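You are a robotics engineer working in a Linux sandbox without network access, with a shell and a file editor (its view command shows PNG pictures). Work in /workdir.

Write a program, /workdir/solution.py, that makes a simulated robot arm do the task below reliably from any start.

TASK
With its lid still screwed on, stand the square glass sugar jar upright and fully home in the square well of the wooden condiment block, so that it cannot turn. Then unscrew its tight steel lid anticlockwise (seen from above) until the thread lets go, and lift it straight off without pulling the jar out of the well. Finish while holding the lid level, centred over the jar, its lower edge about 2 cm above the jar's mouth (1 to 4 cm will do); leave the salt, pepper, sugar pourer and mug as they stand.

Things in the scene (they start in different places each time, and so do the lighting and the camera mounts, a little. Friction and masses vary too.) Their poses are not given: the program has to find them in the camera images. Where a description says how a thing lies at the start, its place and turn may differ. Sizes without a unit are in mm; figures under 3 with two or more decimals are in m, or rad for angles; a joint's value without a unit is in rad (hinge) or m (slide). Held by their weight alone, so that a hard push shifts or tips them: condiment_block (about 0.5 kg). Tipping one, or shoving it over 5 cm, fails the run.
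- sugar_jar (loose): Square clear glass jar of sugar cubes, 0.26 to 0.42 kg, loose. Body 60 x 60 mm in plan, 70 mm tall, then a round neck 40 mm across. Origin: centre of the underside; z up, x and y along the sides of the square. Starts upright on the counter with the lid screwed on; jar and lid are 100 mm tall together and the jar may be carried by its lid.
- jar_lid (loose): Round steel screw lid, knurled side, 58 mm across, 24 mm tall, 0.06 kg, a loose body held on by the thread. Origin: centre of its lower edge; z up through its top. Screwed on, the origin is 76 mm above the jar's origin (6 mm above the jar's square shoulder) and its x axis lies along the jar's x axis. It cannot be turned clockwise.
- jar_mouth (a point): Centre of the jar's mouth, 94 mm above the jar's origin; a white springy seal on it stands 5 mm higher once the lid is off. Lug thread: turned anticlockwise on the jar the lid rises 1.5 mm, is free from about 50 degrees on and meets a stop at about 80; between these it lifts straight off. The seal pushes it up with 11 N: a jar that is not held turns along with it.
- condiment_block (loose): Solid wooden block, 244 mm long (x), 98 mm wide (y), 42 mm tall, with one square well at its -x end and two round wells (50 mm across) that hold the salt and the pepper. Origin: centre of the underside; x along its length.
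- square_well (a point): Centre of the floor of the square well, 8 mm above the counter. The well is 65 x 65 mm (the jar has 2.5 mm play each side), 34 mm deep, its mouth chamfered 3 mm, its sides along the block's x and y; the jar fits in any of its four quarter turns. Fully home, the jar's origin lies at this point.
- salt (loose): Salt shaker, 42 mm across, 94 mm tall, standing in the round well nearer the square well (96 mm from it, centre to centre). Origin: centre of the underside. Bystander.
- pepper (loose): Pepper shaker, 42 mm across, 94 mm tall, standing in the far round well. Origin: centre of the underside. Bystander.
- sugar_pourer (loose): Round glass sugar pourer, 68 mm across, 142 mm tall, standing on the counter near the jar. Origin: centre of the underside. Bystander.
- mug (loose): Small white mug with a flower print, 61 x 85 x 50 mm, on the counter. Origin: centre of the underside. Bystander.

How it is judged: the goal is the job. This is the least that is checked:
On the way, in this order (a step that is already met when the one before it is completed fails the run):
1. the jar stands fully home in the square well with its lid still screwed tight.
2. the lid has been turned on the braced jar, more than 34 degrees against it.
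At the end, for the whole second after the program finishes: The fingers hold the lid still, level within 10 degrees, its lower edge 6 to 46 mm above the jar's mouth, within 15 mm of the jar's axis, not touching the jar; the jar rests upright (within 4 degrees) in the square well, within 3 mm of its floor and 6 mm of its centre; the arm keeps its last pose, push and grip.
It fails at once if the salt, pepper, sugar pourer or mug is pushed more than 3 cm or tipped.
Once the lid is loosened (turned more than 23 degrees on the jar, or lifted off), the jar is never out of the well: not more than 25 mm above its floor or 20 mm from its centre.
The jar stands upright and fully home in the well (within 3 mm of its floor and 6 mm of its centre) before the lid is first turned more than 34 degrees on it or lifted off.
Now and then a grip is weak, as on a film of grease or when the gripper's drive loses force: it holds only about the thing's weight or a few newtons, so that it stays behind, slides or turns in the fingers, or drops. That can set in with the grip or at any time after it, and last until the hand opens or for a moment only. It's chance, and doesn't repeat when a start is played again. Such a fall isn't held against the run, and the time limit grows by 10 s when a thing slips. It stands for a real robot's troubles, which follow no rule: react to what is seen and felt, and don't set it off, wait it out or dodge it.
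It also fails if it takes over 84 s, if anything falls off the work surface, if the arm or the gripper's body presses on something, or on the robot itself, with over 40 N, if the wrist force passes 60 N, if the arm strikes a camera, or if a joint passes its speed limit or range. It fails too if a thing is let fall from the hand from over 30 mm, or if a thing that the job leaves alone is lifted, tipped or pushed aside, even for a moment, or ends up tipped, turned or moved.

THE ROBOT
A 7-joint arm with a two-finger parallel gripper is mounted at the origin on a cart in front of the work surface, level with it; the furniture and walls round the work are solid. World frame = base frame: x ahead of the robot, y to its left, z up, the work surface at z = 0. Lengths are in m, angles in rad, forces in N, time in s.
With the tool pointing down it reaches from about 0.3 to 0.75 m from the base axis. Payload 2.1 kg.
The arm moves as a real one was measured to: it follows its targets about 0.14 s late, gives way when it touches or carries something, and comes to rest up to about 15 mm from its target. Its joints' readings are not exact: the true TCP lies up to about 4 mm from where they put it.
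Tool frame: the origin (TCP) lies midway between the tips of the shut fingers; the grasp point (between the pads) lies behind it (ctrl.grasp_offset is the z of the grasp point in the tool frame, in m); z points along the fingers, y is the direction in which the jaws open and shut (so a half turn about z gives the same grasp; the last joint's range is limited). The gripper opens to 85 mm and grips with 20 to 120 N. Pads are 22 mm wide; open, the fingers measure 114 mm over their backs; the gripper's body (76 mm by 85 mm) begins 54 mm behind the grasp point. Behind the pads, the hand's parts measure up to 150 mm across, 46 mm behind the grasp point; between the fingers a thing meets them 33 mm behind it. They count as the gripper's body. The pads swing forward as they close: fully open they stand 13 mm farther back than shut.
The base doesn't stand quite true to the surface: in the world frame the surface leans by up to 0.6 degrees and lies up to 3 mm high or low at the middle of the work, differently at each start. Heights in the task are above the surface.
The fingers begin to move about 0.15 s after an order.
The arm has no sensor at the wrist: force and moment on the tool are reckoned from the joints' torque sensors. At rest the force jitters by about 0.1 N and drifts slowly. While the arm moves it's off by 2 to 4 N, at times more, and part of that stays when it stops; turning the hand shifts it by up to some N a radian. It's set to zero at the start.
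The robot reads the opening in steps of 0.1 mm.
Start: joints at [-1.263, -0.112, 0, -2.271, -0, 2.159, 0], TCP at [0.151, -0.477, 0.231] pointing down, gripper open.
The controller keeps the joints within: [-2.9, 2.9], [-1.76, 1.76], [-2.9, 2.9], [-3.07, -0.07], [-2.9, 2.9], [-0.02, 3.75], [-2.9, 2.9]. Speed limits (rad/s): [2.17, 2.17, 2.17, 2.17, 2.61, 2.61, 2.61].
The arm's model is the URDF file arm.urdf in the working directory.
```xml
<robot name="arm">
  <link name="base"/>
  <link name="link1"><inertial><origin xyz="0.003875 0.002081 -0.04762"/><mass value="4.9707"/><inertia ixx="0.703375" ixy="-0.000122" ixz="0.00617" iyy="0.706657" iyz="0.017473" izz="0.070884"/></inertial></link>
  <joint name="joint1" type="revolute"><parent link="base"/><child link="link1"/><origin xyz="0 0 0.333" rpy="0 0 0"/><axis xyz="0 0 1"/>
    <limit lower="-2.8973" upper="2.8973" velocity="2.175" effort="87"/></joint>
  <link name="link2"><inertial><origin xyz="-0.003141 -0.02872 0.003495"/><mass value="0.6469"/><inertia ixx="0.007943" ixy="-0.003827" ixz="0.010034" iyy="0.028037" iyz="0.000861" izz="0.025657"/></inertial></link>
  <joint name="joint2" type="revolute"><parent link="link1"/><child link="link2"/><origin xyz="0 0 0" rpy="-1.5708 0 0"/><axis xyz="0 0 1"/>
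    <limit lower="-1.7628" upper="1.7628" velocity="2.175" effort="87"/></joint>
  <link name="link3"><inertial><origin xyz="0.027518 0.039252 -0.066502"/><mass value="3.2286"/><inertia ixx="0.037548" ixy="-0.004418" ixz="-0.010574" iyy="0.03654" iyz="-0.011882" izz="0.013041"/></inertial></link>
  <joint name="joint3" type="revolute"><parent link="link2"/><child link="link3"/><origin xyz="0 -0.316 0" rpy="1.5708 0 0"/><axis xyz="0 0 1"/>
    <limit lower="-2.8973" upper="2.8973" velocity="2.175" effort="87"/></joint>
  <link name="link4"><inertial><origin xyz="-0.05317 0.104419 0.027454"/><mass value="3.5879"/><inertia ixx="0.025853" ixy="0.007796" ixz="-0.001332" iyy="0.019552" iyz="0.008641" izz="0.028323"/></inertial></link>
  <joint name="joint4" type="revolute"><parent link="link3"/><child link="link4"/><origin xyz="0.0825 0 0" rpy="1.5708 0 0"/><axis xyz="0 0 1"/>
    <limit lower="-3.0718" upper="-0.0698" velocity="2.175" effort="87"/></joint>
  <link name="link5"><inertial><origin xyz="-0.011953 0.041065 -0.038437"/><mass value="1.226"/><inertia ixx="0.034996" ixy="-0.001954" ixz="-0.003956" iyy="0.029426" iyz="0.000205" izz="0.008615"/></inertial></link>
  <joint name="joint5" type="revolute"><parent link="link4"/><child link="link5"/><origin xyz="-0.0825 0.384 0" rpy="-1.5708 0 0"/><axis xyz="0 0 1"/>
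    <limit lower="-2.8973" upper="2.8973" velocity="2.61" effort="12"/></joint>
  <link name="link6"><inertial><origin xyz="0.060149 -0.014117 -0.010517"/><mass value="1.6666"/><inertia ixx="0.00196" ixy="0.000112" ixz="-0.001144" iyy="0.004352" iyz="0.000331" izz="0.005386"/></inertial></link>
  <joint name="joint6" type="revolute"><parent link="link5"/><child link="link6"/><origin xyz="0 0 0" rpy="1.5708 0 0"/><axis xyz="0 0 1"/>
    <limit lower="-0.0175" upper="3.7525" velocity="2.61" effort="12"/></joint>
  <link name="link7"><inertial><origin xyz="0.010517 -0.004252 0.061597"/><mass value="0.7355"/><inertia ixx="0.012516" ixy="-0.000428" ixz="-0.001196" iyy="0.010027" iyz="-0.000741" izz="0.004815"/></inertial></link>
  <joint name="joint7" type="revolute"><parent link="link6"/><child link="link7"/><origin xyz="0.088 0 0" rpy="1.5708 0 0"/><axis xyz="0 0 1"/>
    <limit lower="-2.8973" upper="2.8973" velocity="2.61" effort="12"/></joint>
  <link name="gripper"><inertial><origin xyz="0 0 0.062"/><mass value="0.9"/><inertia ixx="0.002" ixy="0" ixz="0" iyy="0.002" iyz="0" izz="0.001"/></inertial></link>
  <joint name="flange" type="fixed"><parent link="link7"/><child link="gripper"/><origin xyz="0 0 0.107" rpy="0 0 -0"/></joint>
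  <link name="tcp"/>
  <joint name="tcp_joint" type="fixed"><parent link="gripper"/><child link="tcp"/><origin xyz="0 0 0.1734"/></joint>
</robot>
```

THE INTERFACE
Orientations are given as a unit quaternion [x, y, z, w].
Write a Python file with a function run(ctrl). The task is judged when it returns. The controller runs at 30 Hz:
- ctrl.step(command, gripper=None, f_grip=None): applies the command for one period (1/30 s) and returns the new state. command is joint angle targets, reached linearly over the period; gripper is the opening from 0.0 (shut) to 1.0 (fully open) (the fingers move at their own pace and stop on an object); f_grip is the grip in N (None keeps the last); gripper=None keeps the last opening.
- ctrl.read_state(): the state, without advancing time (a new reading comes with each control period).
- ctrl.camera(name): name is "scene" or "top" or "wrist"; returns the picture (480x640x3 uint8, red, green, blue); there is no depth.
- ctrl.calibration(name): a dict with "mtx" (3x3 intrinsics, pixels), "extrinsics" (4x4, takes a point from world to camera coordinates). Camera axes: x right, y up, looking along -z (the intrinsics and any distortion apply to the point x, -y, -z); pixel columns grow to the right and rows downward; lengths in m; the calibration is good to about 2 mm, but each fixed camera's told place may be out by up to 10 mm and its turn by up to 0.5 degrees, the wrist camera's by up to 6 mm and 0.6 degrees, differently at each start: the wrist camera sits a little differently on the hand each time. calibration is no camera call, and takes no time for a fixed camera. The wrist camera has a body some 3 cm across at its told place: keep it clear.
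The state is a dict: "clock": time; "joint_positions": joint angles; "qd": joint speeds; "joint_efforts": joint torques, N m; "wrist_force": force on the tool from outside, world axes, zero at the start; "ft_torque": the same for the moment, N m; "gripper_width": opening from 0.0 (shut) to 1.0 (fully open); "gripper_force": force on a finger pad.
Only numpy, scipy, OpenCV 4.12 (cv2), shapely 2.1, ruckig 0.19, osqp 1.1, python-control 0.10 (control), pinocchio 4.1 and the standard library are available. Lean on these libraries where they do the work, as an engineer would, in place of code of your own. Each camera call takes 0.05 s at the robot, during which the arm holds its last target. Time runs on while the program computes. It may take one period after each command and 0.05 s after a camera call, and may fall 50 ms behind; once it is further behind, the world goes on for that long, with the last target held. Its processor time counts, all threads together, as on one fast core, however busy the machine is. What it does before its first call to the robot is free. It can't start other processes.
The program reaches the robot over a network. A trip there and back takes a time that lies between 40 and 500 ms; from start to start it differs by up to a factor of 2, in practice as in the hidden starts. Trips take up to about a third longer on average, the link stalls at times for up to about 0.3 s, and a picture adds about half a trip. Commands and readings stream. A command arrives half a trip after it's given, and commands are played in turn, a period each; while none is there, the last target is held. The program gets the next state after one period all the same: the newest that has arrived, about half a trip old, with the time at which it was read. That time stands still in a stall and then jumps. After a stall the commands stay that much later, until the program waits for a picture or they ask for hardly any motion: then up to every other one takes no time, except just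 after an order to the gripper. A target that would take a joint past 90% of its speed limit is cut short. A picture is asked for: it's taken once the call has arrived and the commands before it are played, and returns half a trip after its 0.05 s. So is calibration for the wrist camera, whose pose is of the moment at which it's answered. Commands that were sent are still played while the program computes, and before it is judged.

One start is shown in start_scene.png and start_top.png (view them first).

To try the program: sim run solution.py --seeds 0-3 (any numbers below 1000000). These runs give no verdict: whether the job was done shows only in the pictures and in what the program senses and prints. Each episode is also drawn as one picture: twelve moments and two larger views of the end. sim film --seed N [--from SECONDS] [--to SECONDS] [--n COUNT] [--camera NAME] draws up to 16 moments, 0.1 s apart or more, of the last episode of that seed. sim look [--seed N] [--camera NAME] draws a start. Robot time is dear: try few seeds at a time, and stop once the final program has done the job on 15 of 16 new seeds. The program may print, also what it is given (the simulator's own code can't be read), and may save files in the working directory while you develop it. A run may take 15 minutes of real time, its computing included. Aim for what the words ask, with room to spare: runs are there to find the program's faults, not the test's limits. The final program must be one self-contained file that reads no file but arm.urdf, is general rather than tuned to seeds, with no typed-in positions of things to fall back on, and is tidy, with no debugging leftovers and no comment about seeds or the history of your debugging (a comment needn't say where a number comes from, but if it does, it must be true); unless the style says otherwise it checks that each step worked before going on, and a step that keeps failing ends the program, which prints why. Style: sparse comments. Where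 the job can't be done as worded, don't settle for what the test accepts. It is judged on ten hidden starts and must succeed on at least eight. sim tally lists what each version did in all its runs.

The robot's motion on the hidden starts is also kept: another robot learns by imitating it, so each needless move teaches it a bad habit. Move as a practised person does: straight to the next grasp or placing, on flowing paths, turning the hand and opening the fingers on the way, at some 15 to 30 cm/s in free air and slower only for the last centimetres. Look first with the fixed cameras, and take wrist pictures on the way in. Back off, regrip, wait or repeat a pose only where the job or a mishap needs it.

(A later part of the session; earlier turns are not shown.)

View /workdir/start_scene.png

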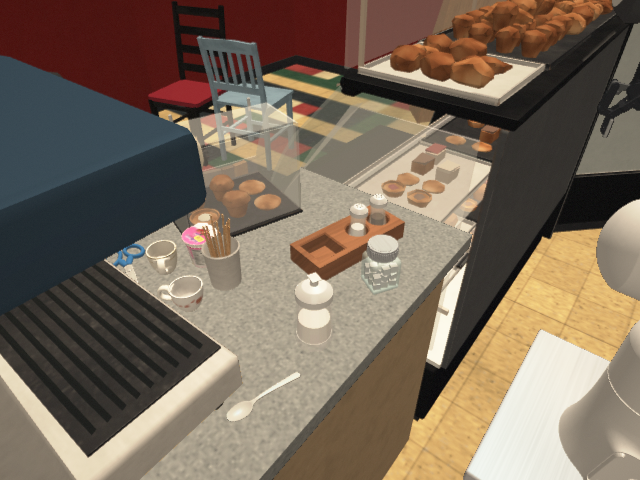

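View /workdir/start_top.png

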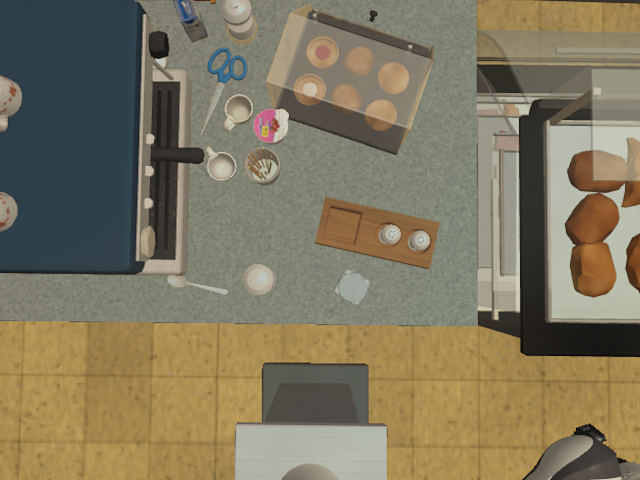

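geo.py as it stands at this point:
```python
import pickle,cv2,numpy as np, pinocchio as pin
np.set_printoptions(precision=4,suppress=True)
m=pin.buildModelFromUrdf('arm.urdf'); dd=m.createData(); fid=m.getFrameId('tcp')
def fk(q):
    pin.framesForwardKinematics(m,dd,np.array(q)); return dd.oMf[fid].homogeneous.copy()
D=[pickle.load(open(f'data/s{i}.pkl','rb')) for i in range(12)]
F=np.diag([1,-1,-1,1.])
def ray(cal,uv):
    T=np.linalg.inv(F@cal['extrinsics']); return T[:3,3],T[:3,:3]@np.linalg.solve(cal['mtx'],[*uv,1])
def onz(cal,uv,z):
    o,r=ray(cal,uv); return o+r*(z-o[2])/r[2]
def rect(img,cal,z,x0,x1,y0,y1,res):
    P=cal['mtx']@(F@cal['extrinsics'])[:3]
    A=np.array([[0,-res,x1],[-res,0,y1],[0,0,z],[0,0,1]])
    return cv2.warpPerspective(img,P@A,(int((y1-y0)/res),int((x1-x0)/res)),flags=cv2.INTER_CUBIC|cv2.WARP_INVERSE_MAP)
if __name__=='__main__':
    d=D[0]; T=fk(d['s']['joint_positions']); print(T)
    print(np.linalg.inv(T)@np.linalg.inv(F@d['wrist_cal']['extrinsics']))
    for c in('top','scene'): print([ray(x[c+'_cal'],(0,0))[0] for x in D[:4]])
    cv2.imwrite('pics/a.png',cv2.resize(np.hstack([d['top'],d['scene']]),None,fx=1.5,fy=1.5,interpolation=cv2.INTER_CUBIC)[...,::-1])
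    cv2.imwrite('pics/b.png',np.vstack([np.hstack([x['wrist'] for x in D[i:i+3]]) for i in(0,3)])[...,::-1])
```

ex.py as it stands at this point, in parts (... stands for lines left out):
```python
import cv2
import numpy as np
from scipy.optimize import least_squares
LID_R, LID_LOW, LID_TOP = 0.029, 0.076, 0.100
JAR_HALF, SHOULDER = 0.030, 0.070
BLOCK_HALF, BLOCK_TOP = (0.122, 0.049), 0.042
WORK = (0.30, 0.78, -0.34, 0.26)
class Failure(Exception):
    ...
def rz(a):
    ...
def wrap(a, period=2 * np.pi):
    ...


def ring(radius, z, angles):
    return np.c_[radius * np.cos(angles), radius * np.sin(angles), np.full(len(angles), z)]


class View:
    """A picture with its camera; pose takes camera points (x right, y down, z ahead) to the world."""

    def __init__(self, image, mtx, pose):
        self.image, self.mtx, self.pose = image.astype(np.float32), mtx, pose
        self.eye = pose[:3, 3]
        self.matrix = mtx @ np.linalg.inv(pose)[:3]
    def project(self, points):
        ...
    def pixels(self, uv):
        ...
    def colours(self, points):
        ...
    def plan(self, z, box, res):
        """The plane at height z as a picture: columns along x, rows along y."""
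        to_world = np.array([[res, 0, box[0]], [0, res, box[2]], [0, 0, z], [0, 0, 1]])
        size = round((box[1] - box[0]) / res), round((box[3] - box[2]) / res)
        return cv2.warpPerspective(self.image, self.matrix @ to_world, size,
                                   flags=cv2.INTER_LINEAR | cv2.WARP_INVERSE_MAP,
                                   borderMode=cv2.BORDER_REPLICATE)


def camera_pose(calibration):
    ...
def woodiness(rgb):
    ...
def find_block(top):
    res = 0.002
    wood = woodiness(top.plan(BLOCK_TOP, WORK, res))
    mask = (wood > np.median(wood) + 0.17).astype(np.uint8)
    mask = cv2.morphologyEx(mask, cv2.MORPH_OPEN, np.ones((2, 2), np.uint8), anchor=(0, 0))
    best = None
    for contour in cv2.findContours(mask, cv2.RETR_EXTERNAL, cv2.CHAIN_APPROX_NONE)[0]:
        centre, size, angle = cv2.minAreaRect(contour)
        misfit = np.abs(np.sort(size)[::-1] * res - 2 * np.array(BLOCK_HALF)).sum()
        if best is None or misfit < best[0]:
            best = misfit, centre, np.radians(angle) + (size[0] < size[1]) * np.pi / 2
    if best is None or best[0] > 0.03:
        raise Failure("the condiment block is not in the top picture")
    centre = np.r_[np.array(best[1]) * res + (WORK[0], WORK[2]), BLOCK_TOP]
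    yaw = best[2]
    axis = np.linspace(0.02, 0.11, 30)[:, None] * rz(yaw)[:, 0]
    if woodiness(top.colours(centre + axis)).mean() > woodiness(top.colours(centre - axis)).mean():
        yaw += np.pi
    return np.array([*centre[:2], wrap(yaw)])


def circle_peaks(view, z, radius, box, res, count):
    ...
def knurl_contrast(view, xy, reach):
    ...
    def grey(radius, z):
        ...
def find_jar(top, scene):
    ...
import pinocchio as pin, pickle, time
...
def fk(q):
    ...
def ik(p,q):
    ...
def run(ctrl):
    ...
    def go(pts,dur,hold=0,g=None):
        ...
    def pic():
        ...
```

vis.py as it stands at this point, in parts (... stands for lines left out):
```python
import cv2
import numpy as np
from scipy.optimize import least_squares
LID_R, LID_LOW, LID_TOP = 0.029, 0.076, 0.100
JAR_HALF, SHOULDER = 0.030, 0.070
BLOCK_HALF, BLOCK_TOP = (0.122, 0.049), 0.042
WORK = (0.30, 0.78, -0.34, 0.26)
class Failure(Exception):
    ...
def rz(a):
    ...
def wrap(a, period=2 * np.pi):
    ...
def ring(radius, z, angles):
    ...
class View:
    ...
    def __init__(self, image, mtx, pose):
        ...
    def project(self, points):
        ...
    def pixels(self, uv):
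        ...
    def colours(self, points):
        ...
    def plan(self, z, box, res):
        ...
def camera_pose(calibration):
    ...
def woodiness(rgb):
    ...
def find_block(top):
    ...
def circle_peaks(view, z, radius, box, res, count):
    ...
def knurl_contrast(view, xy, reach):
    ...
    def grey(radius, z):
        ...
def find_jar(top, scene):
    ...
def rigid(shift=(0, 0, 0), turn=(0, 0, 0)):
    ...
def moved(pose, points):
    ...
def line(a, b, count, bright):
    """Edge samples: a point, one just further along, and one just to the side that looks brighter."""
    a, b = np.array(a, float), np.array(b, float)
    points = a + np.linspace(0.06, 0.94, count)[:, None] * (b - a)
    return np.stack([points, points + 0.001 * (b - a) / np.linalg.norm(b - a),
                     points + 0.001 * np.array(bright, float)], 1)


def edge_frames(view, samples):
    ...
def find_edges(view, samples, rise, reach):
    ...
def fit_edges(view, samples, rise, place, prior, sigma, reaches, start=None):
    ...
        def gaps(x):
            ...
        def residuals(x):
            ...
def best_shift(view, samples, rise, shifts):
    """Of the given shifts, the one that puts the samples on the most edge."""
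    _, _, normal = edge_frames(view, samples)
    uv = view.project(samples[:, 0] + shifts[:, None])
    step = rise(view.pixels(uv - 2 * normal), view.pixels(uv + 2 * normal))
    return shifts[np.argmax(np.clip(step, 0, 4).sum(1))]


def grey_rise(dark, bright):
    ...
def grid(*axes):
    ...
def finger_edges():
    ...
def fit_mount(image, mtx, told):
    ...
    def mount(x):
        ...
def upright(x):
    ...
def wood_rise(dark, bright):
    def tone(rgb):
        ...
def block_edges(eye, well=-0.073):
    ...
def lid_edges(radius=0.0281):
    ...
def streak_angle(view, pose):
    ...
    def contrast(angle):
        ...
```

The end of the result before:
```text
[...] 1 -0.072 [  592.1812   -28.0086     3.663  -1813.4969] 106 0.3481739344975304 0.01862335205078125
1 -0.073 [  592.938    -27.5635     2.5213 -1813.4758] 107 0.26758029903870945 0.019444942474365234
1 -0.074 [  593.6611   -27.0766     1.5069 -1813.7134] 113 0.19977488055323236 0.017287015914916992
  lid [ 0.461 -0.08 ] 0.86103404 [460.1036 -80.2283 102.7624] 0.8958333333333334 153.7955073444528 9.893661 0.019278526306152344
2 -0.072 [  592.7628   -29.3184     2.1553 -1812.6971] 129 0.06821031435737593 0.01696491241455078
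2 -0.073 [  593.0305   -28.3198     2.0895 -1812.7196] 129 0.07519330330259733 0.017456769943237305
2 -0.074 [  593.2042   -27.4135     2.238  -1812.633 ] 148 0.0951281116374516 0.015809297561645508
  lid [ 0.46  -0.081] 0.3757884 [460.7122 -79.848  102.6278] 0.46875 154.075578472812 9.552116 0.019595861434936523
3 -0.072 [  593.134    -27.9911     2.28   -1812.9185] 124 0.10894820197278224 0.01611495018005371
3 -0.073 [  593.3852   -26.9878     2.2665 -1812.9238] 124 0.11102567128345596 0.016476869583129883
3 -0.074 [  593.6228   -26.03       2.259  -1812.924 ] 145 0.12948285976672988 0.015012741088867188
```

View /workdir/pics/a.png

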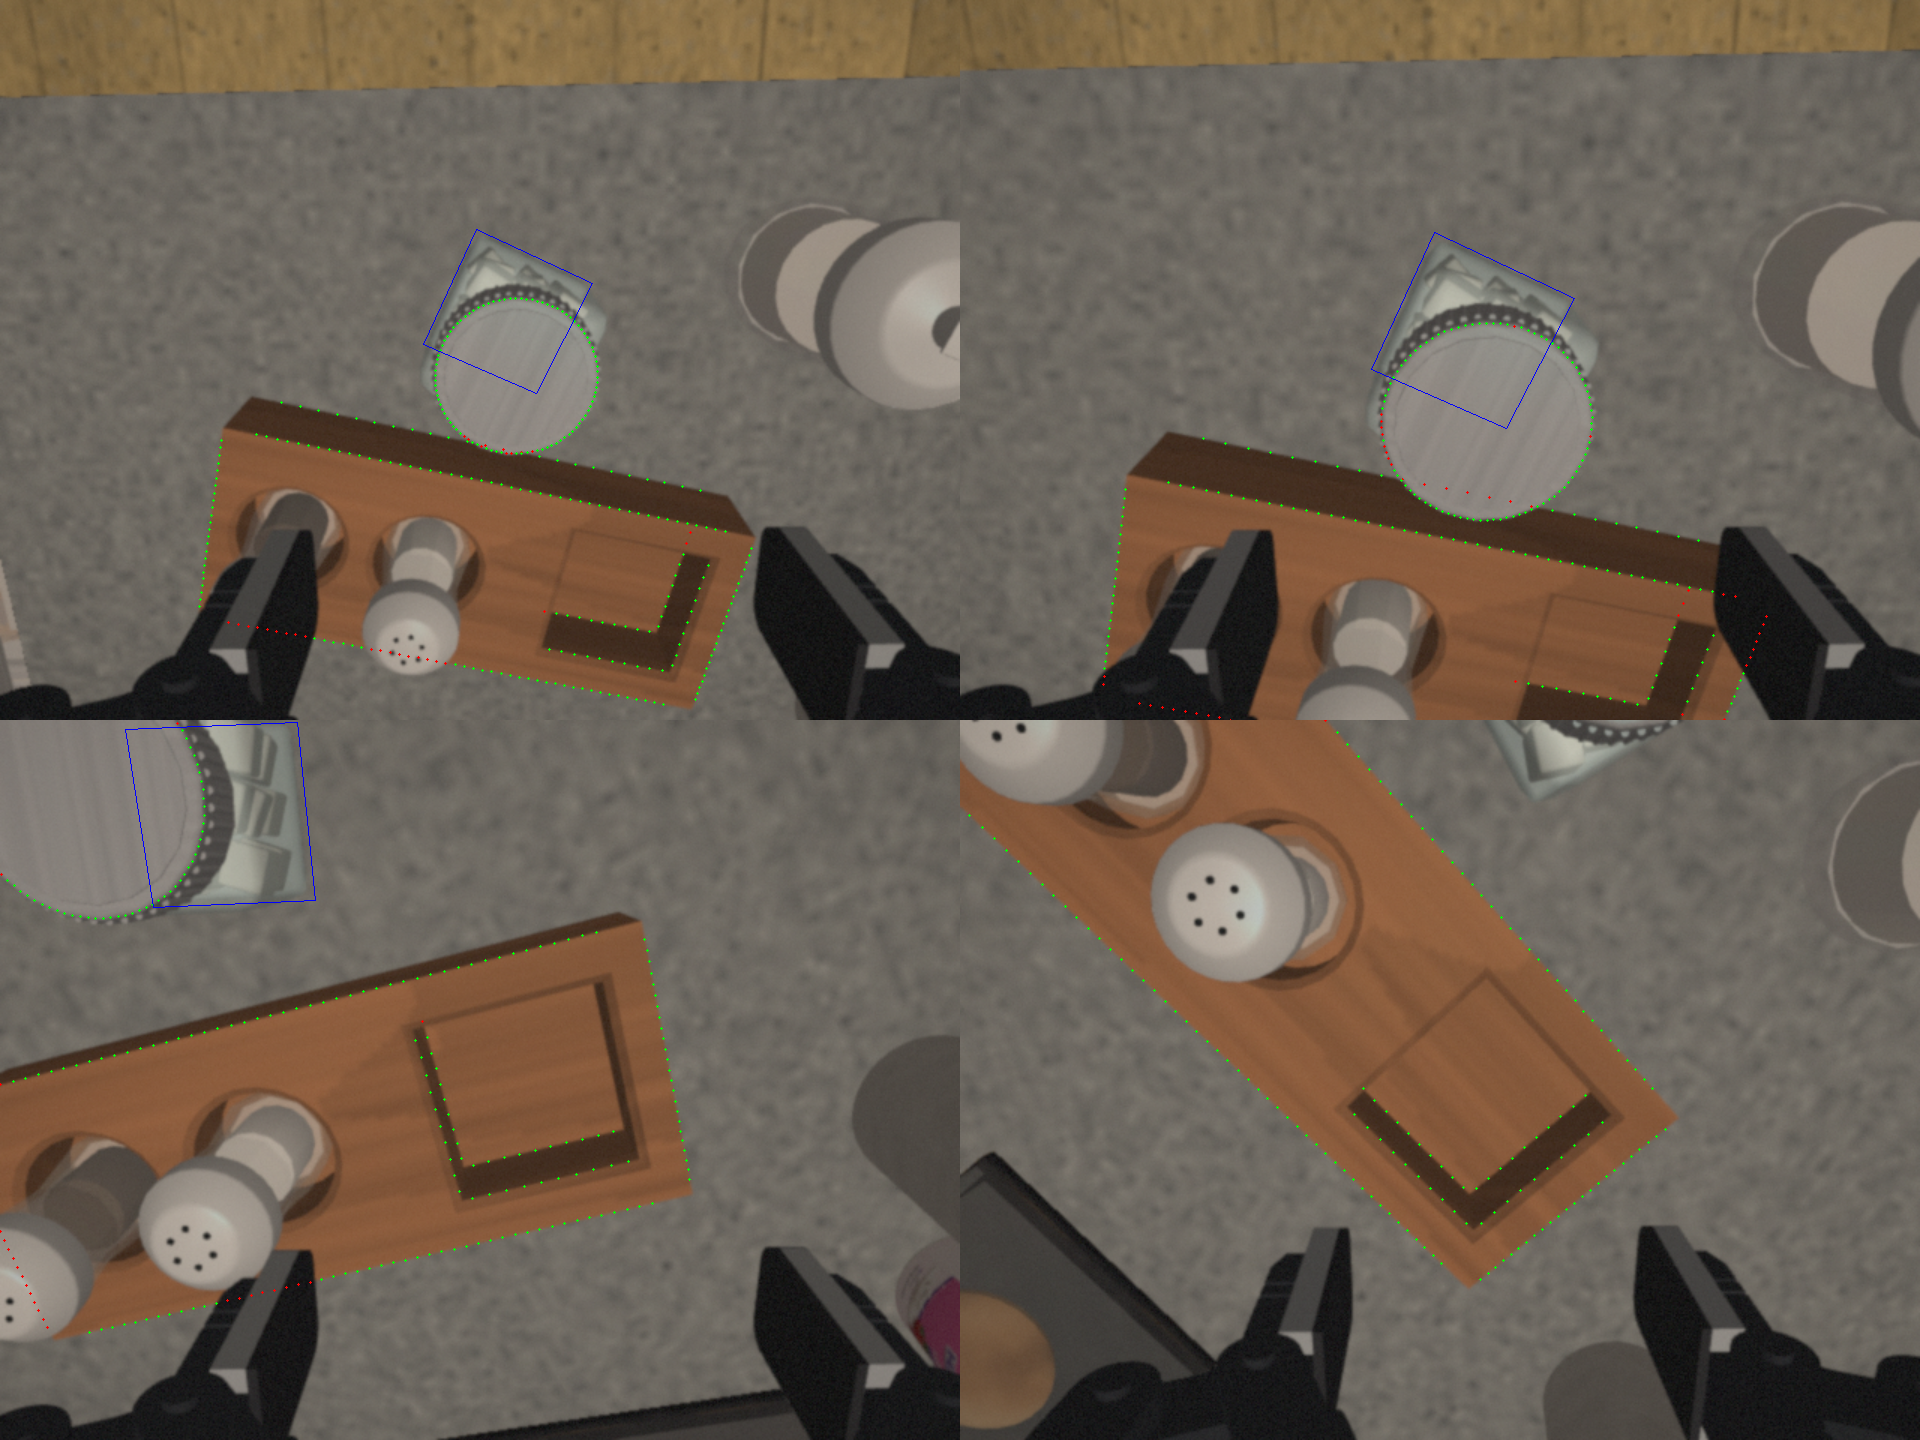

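```bash
cd /workdir; cat > solution.py <<'E'
"""Stand the sugar jar in the block's square well, unscrew its lid and hold it above the mouth.

Places are (x, y, z, yaw) in the world frame. The lid's place is the centre of its top.
"""
import cv2
import numpy as np
import pinocchio as pin
from scipy.optimize import least_squares
from shapely import LineString, Point

DT = 1 / 30
UP = np.array([0, 0, 1.0, 0])

LID_R, LID_RIM, LID_HEIGHT = 0.029, 0.0281, 0.024
JAR_TOP, JAR_MOUTH, JAR_CORNER = 0.100, 0.094, 0.0425
BLOCK_HALF, BLOCK_TOP = (0.122, 0.049), 0.042
WELL_X, WELL_HALF, WELL_FLOOR = -0.074, 0.0325, 0.008
SALT_X, SALT_R = 0.096, 0.021
POURER_R, POURER_TOP = 0.034, 0.142
WORK = (0.30, 0.78, -0.34, 0.26)  # searched part of the counter: x from, x to, y from, y to

OPENING = 0.085
GRIP_DEPTH = 0.025  # TCP below the lid's top
GRIP_FORCE, PRESS_FORCE, JAR_WEIGHT = 80.0, 15.0, 4.0
HOVER, CARRY_GAP, LID_GAP = 0.075, 0.017, 0.022
PLAY, TURN = np.radians(5), np.radians(65)
FREE_FROM = np.radians(56)

# The arm behaves as a spring and damper in joint space plus one at the flange, with dry friction.
JOINT_K, JOINT_D = np.diag([40, 30, 50, 25, 35, 25, 10.0]), np.diag([4, 6, 5, 5, 3, 2, 1.0])
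FLANGE_K, FLANGE_D = np.diag([400, 400, 400, 15, 15, 15.0]), np.diag([37, 37, 37, 2, 2, 2.0])
FRICTION = np.array([0.75, 1.0, 0.0, 0.95, 0.3, 0.37, 0.38])
TORQUE_BIAS = np.array([0, -0.9, 0, 0.5, 0, 0, 0])


class Failure(Exception):
    """The job cannot go on."""


class Slip(Exception):
    """The lid has to be gripped afresh."""


# Geometry

def rz(angle):
    c, s = np.cos(angle), np.sin(angle)
    return np.array([[c, -s, 0], [s, c, 0], [0, 0, 1.0]])


def wrap(angle, period=2 * np.pi):
    return (angle + period / 2) % period - period / 2


def rigid(shift=(0, 0, 0), turn=(0, 0, 0)):
    pose = np.eye(4)
    pose[:3, :3], pose[:3, 3] = pin.exp3(np.array(turn, float)), shift
    return pose


def upright(place):
    return rigid(place[:3], (0, 0, place[3]))


def moved(pose, points):
    return points @ pose[:3, :3].T + pose[:3, 3]


def ring(radius, z, angles):
    return np.c_[radius * np.cos(angles), radius * np.sin(angles), np.full(len(angles), z)]


def grid(*axes):
    return np.stack(np.meshgrid(*axes), -1).reshape(-1, len(axes))


def ticks(duration):
    return np.arange(int(np.ceil(duration / DT)) + 1)[:, None] * DT


def ease(t, start, stop):
    u = np.clip((t - start) / (stop - start), 0, 1)
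    return u ** 3 * (10 - 15 * u + 6 * u * u)


def bezier(points, u):
    while len(points) > 1:
        points = [a + u * (b - a) for a, b in zip(points, points[1:])]
    return points[0]


# Pictures

class View:
    """A picture with its camera; pose takes camera points (x right, y down, z ahead) to the world."""

    def __init__(self, image, mtx, pose):
        self.image, self.eye = image.astype(np.float32), pose[:3, 3]
        self.matrix = mtx @ np.linalg.inv(pose)[:3]

    def project(self, points):
        h = points @ self.matrix[:, :3].T + self.matrix[:, 3]
        return h[..., :2] / h[..., 2:]

    def pixels(self, uv):
        flat = uv.reshape(-1, uv.shape[-2], 2).astype(np.float32)
        out = cv2.remap(self.image, flat, None, cv2.INTER_LINEAR, borderMode=cv2.BORDER_REPLICATE)
        return out.reshape(*uv.shape[:-1], 3)

    def colours(self, points):
        return self.pixels(self.project(points))

    def plan(self, z, box, res):
        """The plane at height z as a picture: columns along x, rows along y."""
        to_world = np.array([[res, 0, box[0]], [0, res, box[2]], [0, 0, z], [0, 0, 1]])
        size = round((box[1] - box[0]) / res), round((box[3] - box[2]) / res)
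        return cv2.warpPerspective(self.image, self.matrix @ to_world, size, borderMode=cv2.BORDER_REPLICATE,
                                   flags=cv2.INTER_LINEAR | cv2.WARP_INVERSE_MAP)


def camera_pose(calibration):
    return np.linalg.inv(np.diag([1, -1, -1, 1.0]) @ calibration["extrinsics"])


def woodiness(rgb):
    return (rgb[..., 0] - rgb[..., 2]) / (rgb[..., 0] + rgb[..., 2] + 10)


def circle_peaks(view, z, radius, box, res, count):
    """Centres and scores of the circles that the picture's edges follow best."""
    plan = cv2.GaussianBlur(view.plan(z, box, res), (0, 0), 0.7)
    gx, gy = cv2.Sobel(plan, -1, 1, 0, scale=1 / 8), cv2.Sobel(plan, -1, 0, 1, scale=1 / 8)
    energy = (gx * gx + gy * gy).sum(2)
    energy += 2 * np.median(energy) + 1e-3
    n = int(radius / res) + 3
    y, x = np.mgrid[-n:n + 1, -n:n + 1]
    weight = np.exp(-0.5 * ((np.hypot(x, y) - radius / res) / 0.8) ** 2)
    weight /= weight.sum()
    twice = 2 * np.arctan2(y, x)
    score = (cv2.filter2D((gx * gx - gy * gy).sum(2) / energy, -1, weight * np.cos(twice))
             + cv2.filter2D((2 * gx * gy).sum(2) / energy, -1, weight * np.sin(twice)))
    rows, cols = np.nonzero(score == cv2.dilate(score, np.ones((11, 11), np.uint8)))
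    order = np.argsort(-score[rows, cols])[:count]
    return [(np.array([box[0] + c * res, box[2] + r * res]), score[r, c])
            for r, c in zip(rows[order], cols[order])]


# Coarse places from the fixed cameras

def find_well(top):
    """The place on the counter under the square well, with the block's yaw."""
    res = 0.002
    wood = woodiness(top.plan(BLOCK_TOP, WORK, res))
    mask = cv2.medianBlur((wood > np.median(wood) + 0.17).astype(np.uint8), 3)
    boxes = [cv2.minAreaRect(c) for c in cv2.findContours(mask, cv2.RETR_EXTERNAL, cv2.CHAIN_APPROX_NONE)[0]]
    misfits = [np.abs(np.sort(size)[::-1] * res - 2 * np.array(BLOCK_HALF)).sum() for _, size, _ in boxes]
    if min(misfits, default=1) > 0.03:
        raise Failure("the condiment block is not in the top picture")
    centre, size, angle = boxes[np.argmin(misfits)]
    centre = np.r_[np.array(centre) * res + (WORK[0], WORK[2]), BLOCK_TOP]
    yaw = np.radians(angle) + (size[0] < size[1]) * np.pi / 2
    axis = np.linspace(0.02, 0.11, 30)[:, None] * rz(yaw)[:, 0]
    if woodiness(top.colours(centre + axis)).mean() > woodiness(top.colours(centre - axis)).mean():
        yaw += np.pi  # the shakers hide the wood at the +x end
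    return np.r_[centre[:2] + WELL_X * rz(yaw)[:2, 0], 0, wrap(yaw)]


def knurl_contrast(scene, xy):
    """How much darker a lid's side near xy is than its plain top and the sugar below."""
    steps = np.linspace(-0.018, 0.018, 13)
    centres = grid(xy[0] + steps, xy[1] + steps, [0])[:, None]
    facing = np.arctan2(*(scene.eye[:2] - xy)[::-1]) + np.linspace(-1, 1, 15)

    def grey(radius, z):
        return np.log(scene.colours(centres + ring(radius, z, facing)).mean(2) + 5)

    side = np.maximum(grey(LID_R, 0.093), grey(LID_R, 0.082))
    top = [grey(radius, JAR_TOP) for radius in (0.023, 0.012, -0.012, -0.023)]
    contrast = np.minimum((top[0] - side).mean(1), (grey(LID_R, 0.066) - side).mean(1))
    return (contrast - 2 * np.hstack(top).std(1)).max()


def find_lid(top, scene):
    peaks = circle_peaks(top, JAR_TOP, LID_RIM, WORK, 0.002, 16)
    scores = [0.5 * roundness + knurl_contrast(scene, xy) for xy, roundness in peaks]
    if max(scores) < 0.25:
        raise Failure("the jar is not in the fixed cameras' pictures")
    return np.r_[peaks[np.argmax(scores)][0], JAR_TOP, 0]


def find_pourer(top, scene, lid):
    """The white dome near the jar that both cameras see at the pourer's height."""
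    steps = np.arange(-0.26, 0.26, 0.005)
    spots = grid(lid[0] + steps, lid[1] + steps, [0])
    away = np.linalg.norm(spots[:, :2] - lid[:2], axis=1)
    spots = spots[(away > 0.06) & (away < 0.26), None]
    angles = np.linspace(0, 2 * np.pi, 10, endpoint=False)
    dome = np.vstack([ring(0.027, 0.108, angles), ring(0.016, 0.118, angles)])

    def whiteness(view, points):
        return np.log(view.colours(spots + points).min(2) + 5)

    above, around = whiteness(top, dome), whiteness(top, ring(0.044, 0.108, angles))
    aside = whiteness(scene, dome * (0.6, 0.6, 1))
    score = above.mean(1) - above.std(1) - np.median(around, 1).clip(np.median(around)) + 0.5 * aside.mean(1)
    return spots[np.argmax(score), 0, :2]


# Fine places from edges in the wrist picture

def line(a, b, count, bright):
    """Edge samples: a point, one just further along, and one just to the side that looks brighter."""
    a, b = np.array(a, float), np.array(b, float)
    points = a + np.linspace(0.06, 0.94, count)[:, None] * (b - a)
    return np.stack([points, points + 0.001 * (b - a) / np.linalg.norm(b - a),
                     points + 0.001 * np.array(bright, float)], 1)


def grey_rise(dark, bright):
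    return np.log((bright.sum(-1) + 30) / (dark.sum(-1) + 30)) / 0.06


def wood_rise(dark, bright):
    step = bright - dark
    return (step[..., 0] - step[..., 2]) / 5 * (woodiness(bright) > 0.15)


def edge_frames(view, samples):
    uv = view.project(samples)
    along = uv[:, 1] - uv[:, 0]
    along /= np.linalg.norm(along, axis=1, keepdims=True)
    normal = along[:, ::-1] * (1, -1)
    normal *= np.sign(((uv[:, 2] - uv[:, 0]) * normal).sum(1))[:, None]
    return uv[:, 0], along, normal


def find_edges(view, samples, rise, reach):
    """The strongest edge within reach pixels of each sample; rise rates a step between two colours."""
    uv, along, normal = edge_frames(view, samples)
    offsets = np.arange(-reach - 1.5, reach + 1.6, 0.5)
    profile = view.pixels(uv[:, None, None] + np.arange(-2, 3)[:, None, None] * along[:, None, None]
                          + offsets[:, None] * normal[:, None, None]).mean(1)
    step, offsets = rise(profile[:, :-4], profile[:, 4:]), offsets[3:-3]
    peak = (step[:, 1:-1] >= step[:, :-2]) & (step[:, 1:-1] > step[:, 2:])
    best = np.argmax(peak * step[:, 1:-1] * np.exp(-0.5 * (offsets / reach) ** 2), 1)
    rows = np.arange(len(uv))
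    a, b, c = (step[rows, best + i] for i in range(3))
    offset = offsets[best] + 0.25 * np.clip((c - a) / (2 * b - a - c + 1e-9), -1, 1)
    seen = peak[rows, best] & (b > 1) & np.all((uv > 4) & (uv < (635, 475)), 1)
    return uv + offset[:, None] * normal, normal, seen


def best_shift(view, samples, rise, shifts):
    """Of the given shifts, the one that puts the samples on the most edge."""
    _, _, normal = edge_frames(view, samples)
    uv = view.project(samples[:, 0] + shifts[:, None])
    step = rise(view.pixels(uv - 2 * normal), view.pixels(uv + 2 * normal))
    return shifts[np.argmax(np.clip(step, 0, 4).sum(1))]


def fit_edges(view, samples, rise, pose_of, guess, sigma, reaches):
    """Parameters for which pose_of(parameters) lays the samples on edges, and the share that then fit."""
    sigma, x = np.array(sigma), np.zeros(len(guess))

    def gaps(x):
        return ((view.project(moved(pose_of(guess + x * sigma), samples[:, 0])) - uv) * normal).sum(1)

    def residuals(x):
        return np.r_[np.arctan(gaps(x)[seen] / max(0.5, 0.2 * reach)), x]

    for reach in reaches:
        uv, normal, seen = find_edges(view, moved(pose_of(guess + x * sigma), samples), rise, reach)
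        x = least_squares(residuals, x, method="lm", xtol=1e-3, ftol=1e-3).x
    return guess + x * sigma, np.mean(seen & (np.abs(gaps(x)) < 1.2))


def fit_mount(image, mtx, told):
    """The wrist camera's pose on the hand, from where it sees the edges of the open pads."""
    lines = []
    for s in (1, -1):
        inner, outer, pad = s * 0.0434, s * 0.0486, s * 0.0425
        lines += [line((-0.011, inner, -0.052), (-0.011, inner, -0.021), 14, (0, s, 0)),
                  line((-0.011, outer, -0.052), (-0.011, outer, -0.038), 7, (0, -s, 0)),
                  line((-0.011, s * 0.0444, -0.0521), (-0.011, s * 0.0476, -0.0521), 7, (0, 0, -1)),
                  line((-0.011, s * 0.0444, -0.0191), (-0.011, s * 0.0476, -0.0191), 4, (0, 0, 1)),
                  line((-0.007, pad, -0.0143), (0.007, pad, -0.0143), 8, (0, -s, 0)),
                  line((0.01135, pad, -0.019), (0.01135, pad, -0.037), 8, (0, -s, 0))]
    view, samples, steps = View(image, mtx, told), np.vstack(lines), np.arange(-0.008, 0.0081, 0.001)
    shift = best_shift(view, samples, grey_rise, grid(steps, steps, steps[::2]))

    def mount(x):
        return rigid(x[:3]) @ told @ rigid(turn=x[3:])

    x, share = fit_edges(view, samples, grey_rise, lambda x: told @ np.linalg.inv(mount(x)),
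                         np.r_[-shift, 0, 0, 0], [0.003] * 3 + [0.004] * 3, (6, 3, 2))
    if share < 0.5:
        raise Failure("the wrist camera does not see the fingers where they should be")
    return mount(x)


def block_edges(eye):
    """The block's edges that face an eye, all in the frame on the counter under the square well."""
    corners = np.array([[-1, -1, 0], [1, -1, 0], [1, 1, 0], [-1, 1, 0], [-1, -1, 0]])
    outline, square = corners * (*BLOCK_HALF, 0) - (WELL_X, 0, 0), corners * WELL_HALF
    up, lines = UP[:3], []
    for i in range(4):
        inward, count = rz(i * np.pi / 2)[:, 1], 24 if i % 2 else 48
        lines.append(line(*outline[i:i + 2] + BLOCK_TOP * up, count, inward))
        if (outline[i] - eye) @ inward > 0.04:
            lines.append(line(*outline[i:i + 2], count // 2, up))
        if (eye - square[i]) @ inward > 0.03:
            lines.append(line(*square[i:i + 2] + (BLOCK_TOP - 0.003) * up, 10, up))
            lines.append(line(*square[i:i + 2] + WELL_FLOOR * up, 10, inward))
    return np.vstack(lines)


def fit_well(view, guess, reach):
    """The well's place within reach of the guess, or None if too little of the block shows."""
    samples = block_edges(moved(np.linalg.inv(upright(guess)), view.eye))
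    steps = np.linspace(-reach, reach, 2 * round(reach / 0.0015) + 1)
    shifts = grid(steps, steps, [0])
    start = guess + np.r_[best_shift(view, moved(upright(guess), samples), wood_rise, shifts), 0]
    well, share = fit_edges(view, samples, wood_rise, upright, start, (0.003, 0.003, 0.002, 0.03), (8, 4, 2))
    return well if share > 0.15 else None


def streak_angle(view, centre):
    """Direction of the brushing on the lid, which runs along a side of the jar until the lid is turned."""
    steps = np.linspace(-0.015, 0.015, 48)
    patch = grid(steps, steps, [0]).reshape(48, 48, 3)

    def contrast(angle):
        rows = view.colours(centre + patch @ rz(angle).T).mean((1, 2))
        return np.std(rows[2:] - rows[:-2])

    coarse = np.radians(np.arange(0, 180, 3))
    scores = np.array([contrast(angle) for angle in coarse])
    fine = coarse[scores.argmax()] + np.radians(np.linspace(-4, 4, 17))
    a, b, _ = np.polyfit(fine, [contrast(angle) for angle in fine], 2)
    return np.clip(-b / (2 * a), fine[0], fine[-1]), scores.max() / np.median(scores)


def fit_lid(view, guess, reach, heights):
    """The lid's place within reach of the guess and near one of the heights, or None."""
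    peaks = []
    for z in heights:
        x, y, _ = view.eye + (guess[:3] - view.eye) * (z - view.eye[2]) / (guess[2] - view.eye[2])
        half = reach + LID_R + 0.003
        peaks += [(score, np.r_[xy, z]) for xy, score
                  in circle_peaks(view, z, LID_RIM, (x - half, x + half, y - half, y + half), 0.001, 2)]
    angles = np.linspace(0, 2 * np.pi, 96, endpoint=False)
    rim = np.stack([ring(LID_RIM, 0, angles), ring(LID_RIM, 0, angles + 0.02), ring(LID_RIM - 0.001, 0, angles)], 1)
    best_share, lid = 0.25, None
    for _, start in sorted(peaks, key=lambda peak: -peak[0])[:3]:
        centre, share = fit_edges(view, rim, grey_rise, rigid, start, (0.003, 0.003, 0.004), (6, 3, 2))
        if share > best_share:
            yaw, clarity = streak_angle(view, centre)
            if clarity > 2.5:
                best_share, lid = share, np.r_[centre, yaw]
    return lid


# The arm

class Arm:
    """Follows paths of places with the tool pointing down, offsetting the arm's lag, friction and load."""

    def __init__(self, ctrl):
        self.ctrl = ctrl
        self.model = pin.buildModelFromUrdf("arm.urdf")
        self.data = self.model.createData()
        self.tcp, self.flange = self.model.getFrameId("tcp"), self.model.getFrameId("gripper")
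        self.sliding, self.push = np.zeros(7), 0.0
        self.sync()
        self.command = self.q

    def sync(self):
        """Go on from where the arm has come to rest."""
        self.state = self.ctrl.read_state()
        self.q = np.array(self.state["joint_positions"])
        self.place = self.measured()

    def pose(self, q):
        pin.framesForwardKinematics(self.model, self.data, q)
        return self.data.oMf[self.tcp].homogeneous

    def measured(self):
        pose = self.pose(np.array(self.state["joint_positions"]))
        return np.r_[pose[:3, 3], np.arctan2(pose[1, 0], pose[0, 0])]

    def gap(self):
        return self.state["gripper_width"] * OPENING

    def jacobian(self, q, frame):
        return pin.computeFrameJacobian(self.model, self.data, q, frame, pin.LOCAL_WORLD_ALIGNED)

    def solve(self, place, q):
        """Joint angles near q for a place; joint 3 is left as it is."""
        turn = rz(place[3]) @ np.diag([1, -1, -1])
        for _ in range(3):
            pose = self.pose(q)
            error = np.r_[place[:3] - pose[:3, 3], pin.log3(turn @ pose[:3, :3].T), 0]
            q = q + np.linalg.solve(np.vstack([self.jacobian(q, self.tcp), np.eye(7)[2]]), error)
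        return q

    def lead(self, q, speed, accel):
        """How far the target must lie from q for the arm to pass through q and push down as asked."""
        self.sliding = np.clip(0.9 * self.sliding + speed * DT / 0.0005, -1, 1)
        jac = self.jacobian(q, self.flange)
        torque = (pin.rnea(self.model, self.data, q, speed, accel)
                  - pin.computeGeneralizedGravity(self.model, self.data, q)
                  + (JOINT_D + jac.T @ FLANGE_D @ jac) @ speed
                  + FRICTION * self.sliding + TORQUE_BIAS - self.push * jac[2])
        return np.linalg.solve(JOINT_K + jac.T @ FLANGE_K @ jac, torque)

    def follow(self, path, push=None, gripper=None, grip_at=0.0, abort=None):
        """Play one place per period, with a downward push per period; False if abort() ended it early."""
        joints = [self.solve(path[0], self.q)]
        for place in path[1:]:
            joints.append(self.solve(place, joints[-1]))
        t = np.arange(len(path))[:, None] * DT
        joints = joints + (self.q - joints[0]) * (1 - ease(t, 0, min(0.6, t[-1, 0])))
        speeds = np.gradient(joints, DT, axis=0)
        accels = np.gradient(speeds, DT, axis=0)
        speeds[-1] = accels[-1] = 0
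        pushes = np.full(len(path), self.push) if push is None else np.ravel(push)
        for i in range(1, len(path)):
            self.q, self.place, self.push = joints[i], path[i], pushes[i]
            self.step(self.q + self.lead(self.q, speeds[i], accels[i]), gripper if i * DT >= grip_at else None)
            if abort and abort():
                self.brake(speeds[i])
                return False
        return True

    def brake(self, speed):
        for share in np.linspace(0.9, 0, 7):
            self.q = self.q + share * speed * DT
            self.step(self.q + self.lead(self.q, share * speed, np.zeros(7)))
        pose = self.pose(self.q)
        self.place = np.r_[pose[:3, 3], np.arctan2(pose[1, 0], pose[0, 0])]

    def move(self, goal, duration, push=None, **options):
        u = ease(ticks(duration), 0, duration)
        pushes = None if push is None else self.push + u * (push - self.push)
        return self.follow(self.place + u * (goal - self.place), pushes, **options)

    def step(self, command, gripper=None):
        self.command = command
        self.state = self.ctrl.step(command, gripper, GRIP_FORCE)

    def wait(self, done, limit, gripper=None):
        """Hold still until done() has been true for three fresh readings."""
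        streak = 0
        for _ in range(round(limit / DT)):
            before = self.state["clock"]
            self.step(self.command, gripper)
            streak = streak + (self.state["clock"] > before) if done() else 0
            if streak == 3:
                return True
        return False


def travel_time(start, goal):
    return max(0.45 + np.linalg.norm((goal - start)[:3]) / 0.16, 0.35 + abs(goal[3] - start[3]) / 1.2)


def detour(start, goal, discs):
    """Control points of the flattest curve that clears the discs, and its clearance."""
    across = (goal - start)[::-1] * (1, -1) / (np.linalg.norm(goal - start) + 1e-9)
    options = []
    for bow in np.linspace(-0.12, 0.12, 25):
        points = [start, (start + goal) / 2 + bow * across, goal]
        curve = LineString(bezier(points, np.linspace(0, 1, 20)[:, None]))
        clearance = min(curve.distance(Point(centre)) - radius for centre, radius in discs)
        options.append((min(clearance, 0.025) - 0.02 * abs(bow), points, clearance))
    return max(options, key=lambda option: option[0])[1:]


# The job

class Job:
    def __init__(self, ctrl):
        self.ctrl, self.arm = ctrl, Arm(ctrl)
        wrist = ctrl.calibration("wrist")
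        self.mtx, self.mount = wrist["mtx"], np.linalg.inv(self.arm.pose(self.arm.q)) @ camera_pose(wrist)
        top, scene = (View(ctrl.camera(name), ctrl.calibration(name)["mtx"], camera_pose(ctrl.calibration(name)))
                      for name in ("top", "scene"))
        self.well, self.lid = find_well(top), find_lid(top, scene)
        self.pourer = find_pourer(top, scene, self.lid)
        self.held = None  # the lid's place less the hand's, in the hand's heading
        self.jar_yaw = None  # known once the jar is home

    def run(self):
        self.approach()
        for _ in range(5):
            try:
                self.grip()
                if self.jar_yaw is None:
                    self.carry()
                    self.seat()
                self.unscrew()
                self.lift_lid()
                return
            except Slip as slip:
                print(f"gripping again: {slip}")
                self.recover()
        raise Failure("the grip keeps failing")

    def picture(self):
        image = self.ctrl.camera("wrist")
        self.arm.sync()
        return image

    def view(self, image):
        return View(image, self.mtx, self.arm.pose(self.arm.q) @ self.mount)

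    def hand_for(self, lid):
        """Where the hand has to be for the held lid to be at the given place."""
        yaw = lid[3] - self.held[3]
        return np.r_[lid[:3] - rz(yaw) @ self.held[:3], yaw]

    def held_lid(self):
        hand = self.arm.place
        return hand + np.r_[rz(hand[3]) @ self.held[:3], self.held[3]]

    def note_hold(self):
        hand = self.arm.place
        self.held = np.r_[rz(-hand[3]) @ (self.lid - hand)[:3], self.lid[3] - hand[3]]

    def empty(self):
        return self.arm.gap() < 2 * LID_R - 0.006

    def well_heading(self):
        """The hand's yaw from which the wrist camera looks across a corner of the block at the well."""
        return wrap(self.well[3] + np.pi / 2, np.pi) - np.radians(30)

    def grip_heading(self):
        """A yaw near the one wanted at the well that keeps the open hand away from the pourer."""
        yaws = self.well_heading() + np.radians(np.arange(-60, 61, 5))
        reach = 0.055 * np.c_[-np.sin(yaws), np.cos(yaws)]
        room = np.array([LineString([self.lid[:2] - r, self.lid[:2] + r]).distance(Point(self.pourer))
                         for r in reach]) - POURER_R - 0.02
        return yaws[np.argmax(np.minimum(room, 0.035) - 0.01 * np.abs(yaws - self.well_heading()))]

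    def approach(self):
        """Swing in close to the base, clear of the furniture beside the counter, and sight jar and well."""
        start, goal = self.arm.place, np.r_[self.lid[:2], JAR_TOP + HOVER, self.grip_heading()]
        bearing = np.arctan2(start[1], start[0]) + 0.55
        inner = np.r_[0.28 * rz(bearing)[:2, 0], start[2] + 0.04, start[3]]
        points = [start, inner, goal + (-0.04, 0, 0.11, 0), goal]
        t = ticks(2.8)
        self.arm.follow(bezier(points, ease(t, 0, 2.8)), gripper=1.0)
        image = self.picture()
        self.mount = fit_mount(image, self.mtx, self.mount)
        view = self.view(image)
        lid = fit_lid(view, self.lid, 0.03, [JAR_TOP])
        if lid is None:
            raise Failure("the wrist camera does not see the lid where the fixed cameras did")
        shift = (lid - self.lid) * (1, 1, 0, 0)  # the top camera's error, common to all it saw
        self.lid, self.well, self.pourer = lid, self.well + shift, self.pourer + shift[:2]
        self.sight_well(view, 0.009)

    def sight_well(self, view, reach):
        well = fit_well(view, self.well, reach)
        if well is not None:
            self.well = well
        return well is not None

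    def sight_held(self, view):
        """Update the hold from a picture of the lid in the fingers."""
        guess = self.held_lid()
        lid = fit_lid(view, guess, 0.008, guess[2] + np.array([0, -0.008, -0.016, 0.007]))
        if lid is None or self.empty():
            raise Slip("the lid is not in the fingers")
        lid[3] = guess[3] + wrap(lid[3] - guess[3], np.pi)
        self.lid = lid
        self.note_hold()

    def grip(self):
        arm = self.arm
        start = arm.place
        goal = np.r_[self.lid[:3], start[3]] - GRIP_DEPTH * UP
        duration = 0.5 + np.linalg.norm((goal - start)[:3]) / 0.13
        t = ticks(duration)
        progress = np.hstack([ease(t, 0, 0.6 * duration)] * 2 + [ease(t, 0, duration)] * 2)
        arm.follow(start + progress * (goal - start), gripper=0.0, grip_at=duration - 0.15)
        arm.wait(lambda: arm.state["gripper_force"] > 0.5 * GRIP_FORCE or self.empty(), 1.5)
        arm.sync()
        if abs(arm.gap() - 2 * LID_R) > 0.006:
            raise Slip(f"the fingers closed to {1000 * arm.gap():.0f} mm")
        self.note_hold()
        self.held[1] = 0  # closing centres the lid between the pads

    def over_well(self, height):
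        """The lid's place with the jar square to the well and its underside at a height over the counter."""
        turn = self.well[3] - self.held[3] - self.well_heading()
        yaw = self.well_heading() + wrap(turn, np.pi / 2) + self.held[3]
        return np.r_[self.well[:2], self.well[2] + height + JAR_TOP, yaw]

    def carry(self):
        arm = self.arm
        start, goal = arm.place, self.hand_for(self.over_well(BLOCK_TOP + CARRY_GAP))
        shakers = [self.well[:2] + x * rz(self.well[3])[:2, 0] for x in (SALT_X, SALT_X + 0.06)]
        discs = [(self.pourer, POURER_R + JAR_CORNER + 0.005)] + [(xy, SALT_R + JAR_CORNER) for xy in shakers]
        points, clearance = detour(start[:2], goal[:2], discs)
        peak = max(goal[2], start[2] + 0.01) if clearance > 0.005 else goal[2] + POURER_TOP - BLOCK_TOP
        rise = 0.5 + (peak - start[2]) / 0.15
        leave = rise - 0.4
        arrive = leave + travel_time(start, goal)
        end = arrive + (peak - goal[2]) / 0.1
        t = ticks(end)
        u = ease(t, leave, arrive)
        z = start[2] + (peak - start[2]) * ease(t, 0, rise) + (goal[2] - peak) * ease(t, arrive - 0.4, end)
        path = np.c_[bezier(points, u), z, start[3] + u * (goal[3] - start[3])]
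        if not arm.follow(path, -JAR_WEIGHT * ease(t, 0, 0.3), abort=self.empty):
            self.lid[:2] = arm.measured()[:2]
            raise Slip("the jar left the fingers")

    def seat(self):
        arm = self.arm
        for _ in range(3):
            view = self.view(self.picture())
            self.sight_held(view)
            if not self.sight_well(view, 0.006):
                raise Failure("the wrist camera does not see the block under the jar")
            home = self.over_well(WELL_FLOOR)
            home[3] = self.lid[3] + wrap(home[3] - self.lid[3], np.pi / 2)
            start, goal = arm.place, self.hand_for(home)
            align = 0.35 + np.linalg.norm((goal - start) * (1, 1, 0, 0.04)) / 0.04
            down = align + 0.9
            t = ticks(down + 0.25)
            progress = np.hstack([ease(t, 0, align)] * 2 + [ease(t, align - 0.4, down), ease(t, 0, align)])
            push = arm.push + (PRESS_FORCE - arm.push) * ease(t, down - 0.2, down + 0.25)
            arm.follow(start + progress * (goal - start), push)
            arm.wait(lambda: np.abs(arm.state["qd"]).max() < 0.02 and arm.measured()[2] < goal[2] + 0.004, 1.2)
            arm.sync()
            if self.empty():
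                raise Slip("the jar left the fingers")
            if arm.place[2] < goal[2] + 0.006:
                self.lid = self.held_lid()
                self.jar_yaw = home[3]
                return
            print("the jar caught on the well's rim")
            arm.move(np.r_[goal[:2], start[2], goal[3]], 0.8, push=-JAR_WEIGHT)
        raise Failure("the jar does not go home in the well")

    def opened(self):
        """How far the lid is turned on the jar, which has taken up its play in the well."""
        return wrap(self.lid[3] - self.jar_yaw - PLAY - np.pi / 4, np.pi) + np.pi / 4

    def unscrew(self):
        arm = self.arm
        for _ in range(3):
            if self.opened() > FREE_FROM:
                return
            lid, turn, hold = self.held_lid(), TURN - self.opened(), self.held[3]
            if arm.push < PRESS_FORCE:
                arm.move(arm.place, 0.3, push=PRESS_FORCE)
            duration = 0.6 + turn / 1.1
            angles = turn * ease(ticks(duration), 0, duration)
            arm.follow(np.array([self.hand_for(lid + (0, 0, 0, angle)) for angle in angles[:, 0]]))
            view, block_yaw = self.view(self.picture()), self.well[3]
            self.sight_held(view)
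            self.sight_well(view, 0.006)
            self.jar_yaw += self.well[3] - block_yaw
            if self.opened() <= FREE_FROM and abs(self.held[3] - hold) > np.radians(10):
                raise Slip("the fingers slid round the lid")
        if self.opened() <= FREE_FROM:
            raise Failure("the lid does not turn on the jar")

    def lift_lid(self):
        arm = self.arm
        height = self.well[2] + WELL_FLOOR + JAR_MOUTH + LID_GAP + LID_HEIGHT
        start, goal = arm.place, self.hand_for(np.r_[self.lid[:2], height, self.lid[3]])
        t = ticks(1.3)
        arm.follow(start + ease(t, 0.2, 1.3) * (goal - start), arm.push + (-0.6 - arm.push) * ease(t, 0, 0.4))
        self.sight_held(self.view(self.picture()))
        if abs(self.lid[2] - height) > 0.008:
            raise Slip("the lid slid in the fingers")

    def recover(self):
        raise Failure("no recovery")


def run(ctrl):
    try:
        Job(ctrl).run()
        print("done: the jar is home and its lid is held above the mouth")
    except Failure as failure:
        print(f"stopped: {failure}")
E
cat > devtail.py <<'E'

import pickle, time
_run=run
np.set_printoptions(precision=1,suppress=True,linewidth=150)
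LOG=dict(steps=[],pics=[],ev=[],fixed=[])
def _wrap(name):
    f=getattr(Job,name)
    def g(self,*a,**k):
        try: return f(self,*a,**k)
        finally:
            A=self.arm; u=np.array([1e3,1e3,1e3,57.3])
            LOG['ev'].append((name,len(LOG['steps']))); LOG['mount']=self.mount; LOG['mtx']=self.mtx
            if name in SHOW: print('%-9s t=%.1f lid'%(name,A.state['clock']),self.lid*u,'well',self.well*u,'held',None if self.held is None else self.held*u,'F',A.state['wrist_force'],'open',None if self.jar_yaw is None else round(self.opened()*57.3,1))
    setattr(Job,name,g)
SHOW='approach grip seat unscrew lift_lid recover'.split()
for n in SHOW+['carry']: _wrap(n)
_sync=Arm.sync
def sync(self):
    p=getattr(self,'place',None); _sync(self)
    if p is not None: LOG.setdefault('err',[]).append((self.place-p)*[1e3,1e3,1e3,57.3])
Arm.sync=sync
_st=Arm.step
def st(self,c,gripper=None):
    gripper=INJECT(self,gripper)
    _st(self,c,gripper); LOG['steps'].append((self.q.copy(),np.array(c),self.state,self.push,self.place.copy()))
Arm.step=st
def INJECT(arm,g): return g
_pic=Job.picture
def pic(self):
    im=_pic(self); LOG['pics'].append((im,self.arm.q.copy(),self.arm.state['clock'])); return im
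Job.picture=pic
_fp=find_pourer
def find_pourer(top,scene,lid):
    r=_fp(top,scene,lid); LOG['fixed']=[(v.image.astype(np.uint8),v.matrix,v.eye) for v in(top,scene)]; LOG['pourer']=r; return r
_fw=fit_well
def fit_well(v,g,r):
    o=_fw(v,g,r); LOG.setdefault('wells',[]).append((len(LOG['pics'])-1,g.copy(),r,None if o is None else o.copy())); return o
_fl=fit_lid
def fit_lid(v,g,r,h):
    o=_fl(v,g,r,h); LOG.setdefault('lids',[]).append((len(LOG['pics'])-1,g.copy(),r,h,None if o is None else o.copy())); return o
def run(ctrl):
    try: _run(ctrl)
    finally:
        print('err',*LOG.get('err',[]))
        n='data/r%d.pkl'%(time.time_ns()%10**9); pickle.dump(LOG,open(n,'wb')); print('saved',n)
E
cat > go.sh <<'E'
cat solution.py devtail.py $2 > dev.py; sim run dev.py --seeds $1 > o.txt; grep -v saved o.txt
python3 - <<'P'
import re,os
for s,n in re.findall(r'seed (\d+):.*?saved (\S+)',open('o.txt').read(),re.S): os.rename(n,f'data/run{s}.pkl')
P
E
cat > t.py <<'E'
from geo import D; from solution import *
import time
ims=[]
for i,d in enumerate(D):
    t=time.time()
    top,sc=[View(d[c],d[c+'_cal']['mtx'],camera_pose(d[c+'_cal'])) for c in('top','scene')]
    w=find_well(top);l=find_lid(top,sc);p=find_pourer(top,sc,l); print(i,w.round(3),l.round(3),p.round(3),np.linalg.norm(p-l[:2]).round(3),time.time()-t)
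E
python3 t.py
```

```text
0 [ 0.599 -0.03   0.    -1.822] [ 0.466 -0.082  0.1    0.   ] [0.446 0.053] 0.136 0.1620335578918457
1 [ 0.584 -0.065  0.    -1.345] [0.446 0.126 0.1   0.   ] [ 0.461 -0.054] 0.181 0.1392686367034912
2 [ 0.61 -0.05  0.   -1.78] [ 0.472 -0.07   0.1    0.   ] [0.487 0.105] 0.176 0.13802456855773926
3 [ 0.577 -0.033  0.    -1.529] [0.472 0.07  0.1   0.   ] [ 0.422 -0.055] 0.135 0.1378002166748047
4 [ 0.64  -0.072  0.    -1.787] [0.452 0.122 0.1   0.   ] [ 0.477 -0.078] 0.202 0.14177536964416504
5 [ 0.576 -0.029  0.    -1.686] [ 0.446 -0.086  0.1    0.   ] [0.456 0.129] 0.215 0.14365124702453613
6 [ 0.611 -0.063  0.    -1.628] [ 0.484 -0.126  0.1    0.   ] [0.439 0.109] 0.239 0.13528037071228027
7 [ 0.57  -0.065  0.    -1.702] [0.446 0.09  0.1   0.   ] [ 0.451 -0.06 ] 0.15 0.14558100700378418
8 [ 0.577 -0.029  0.    -1.429] [0.428 0.064 0.1   0.   ] [ 0.428 -0.091] 0.155 0.144730806350708
9 [ 0.586  0.005  0.    -1.434] [ 0.454 -0.066  0.1    0.   ] [0.469 0.099] 0.166 0.14146161079406738
10 [ 0.607 -0.097  0.    -1.751] [0.464 0.116 0.1   0.   ] [ 0.464 -0.044] 0.16 0.13396286964416504
11 [ 0.538 -0.087  0.    -1.804] [0.504 0.046 0.1   0.   ] [ 0.429 -0.064] 0.133 0.1423783302307129
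```

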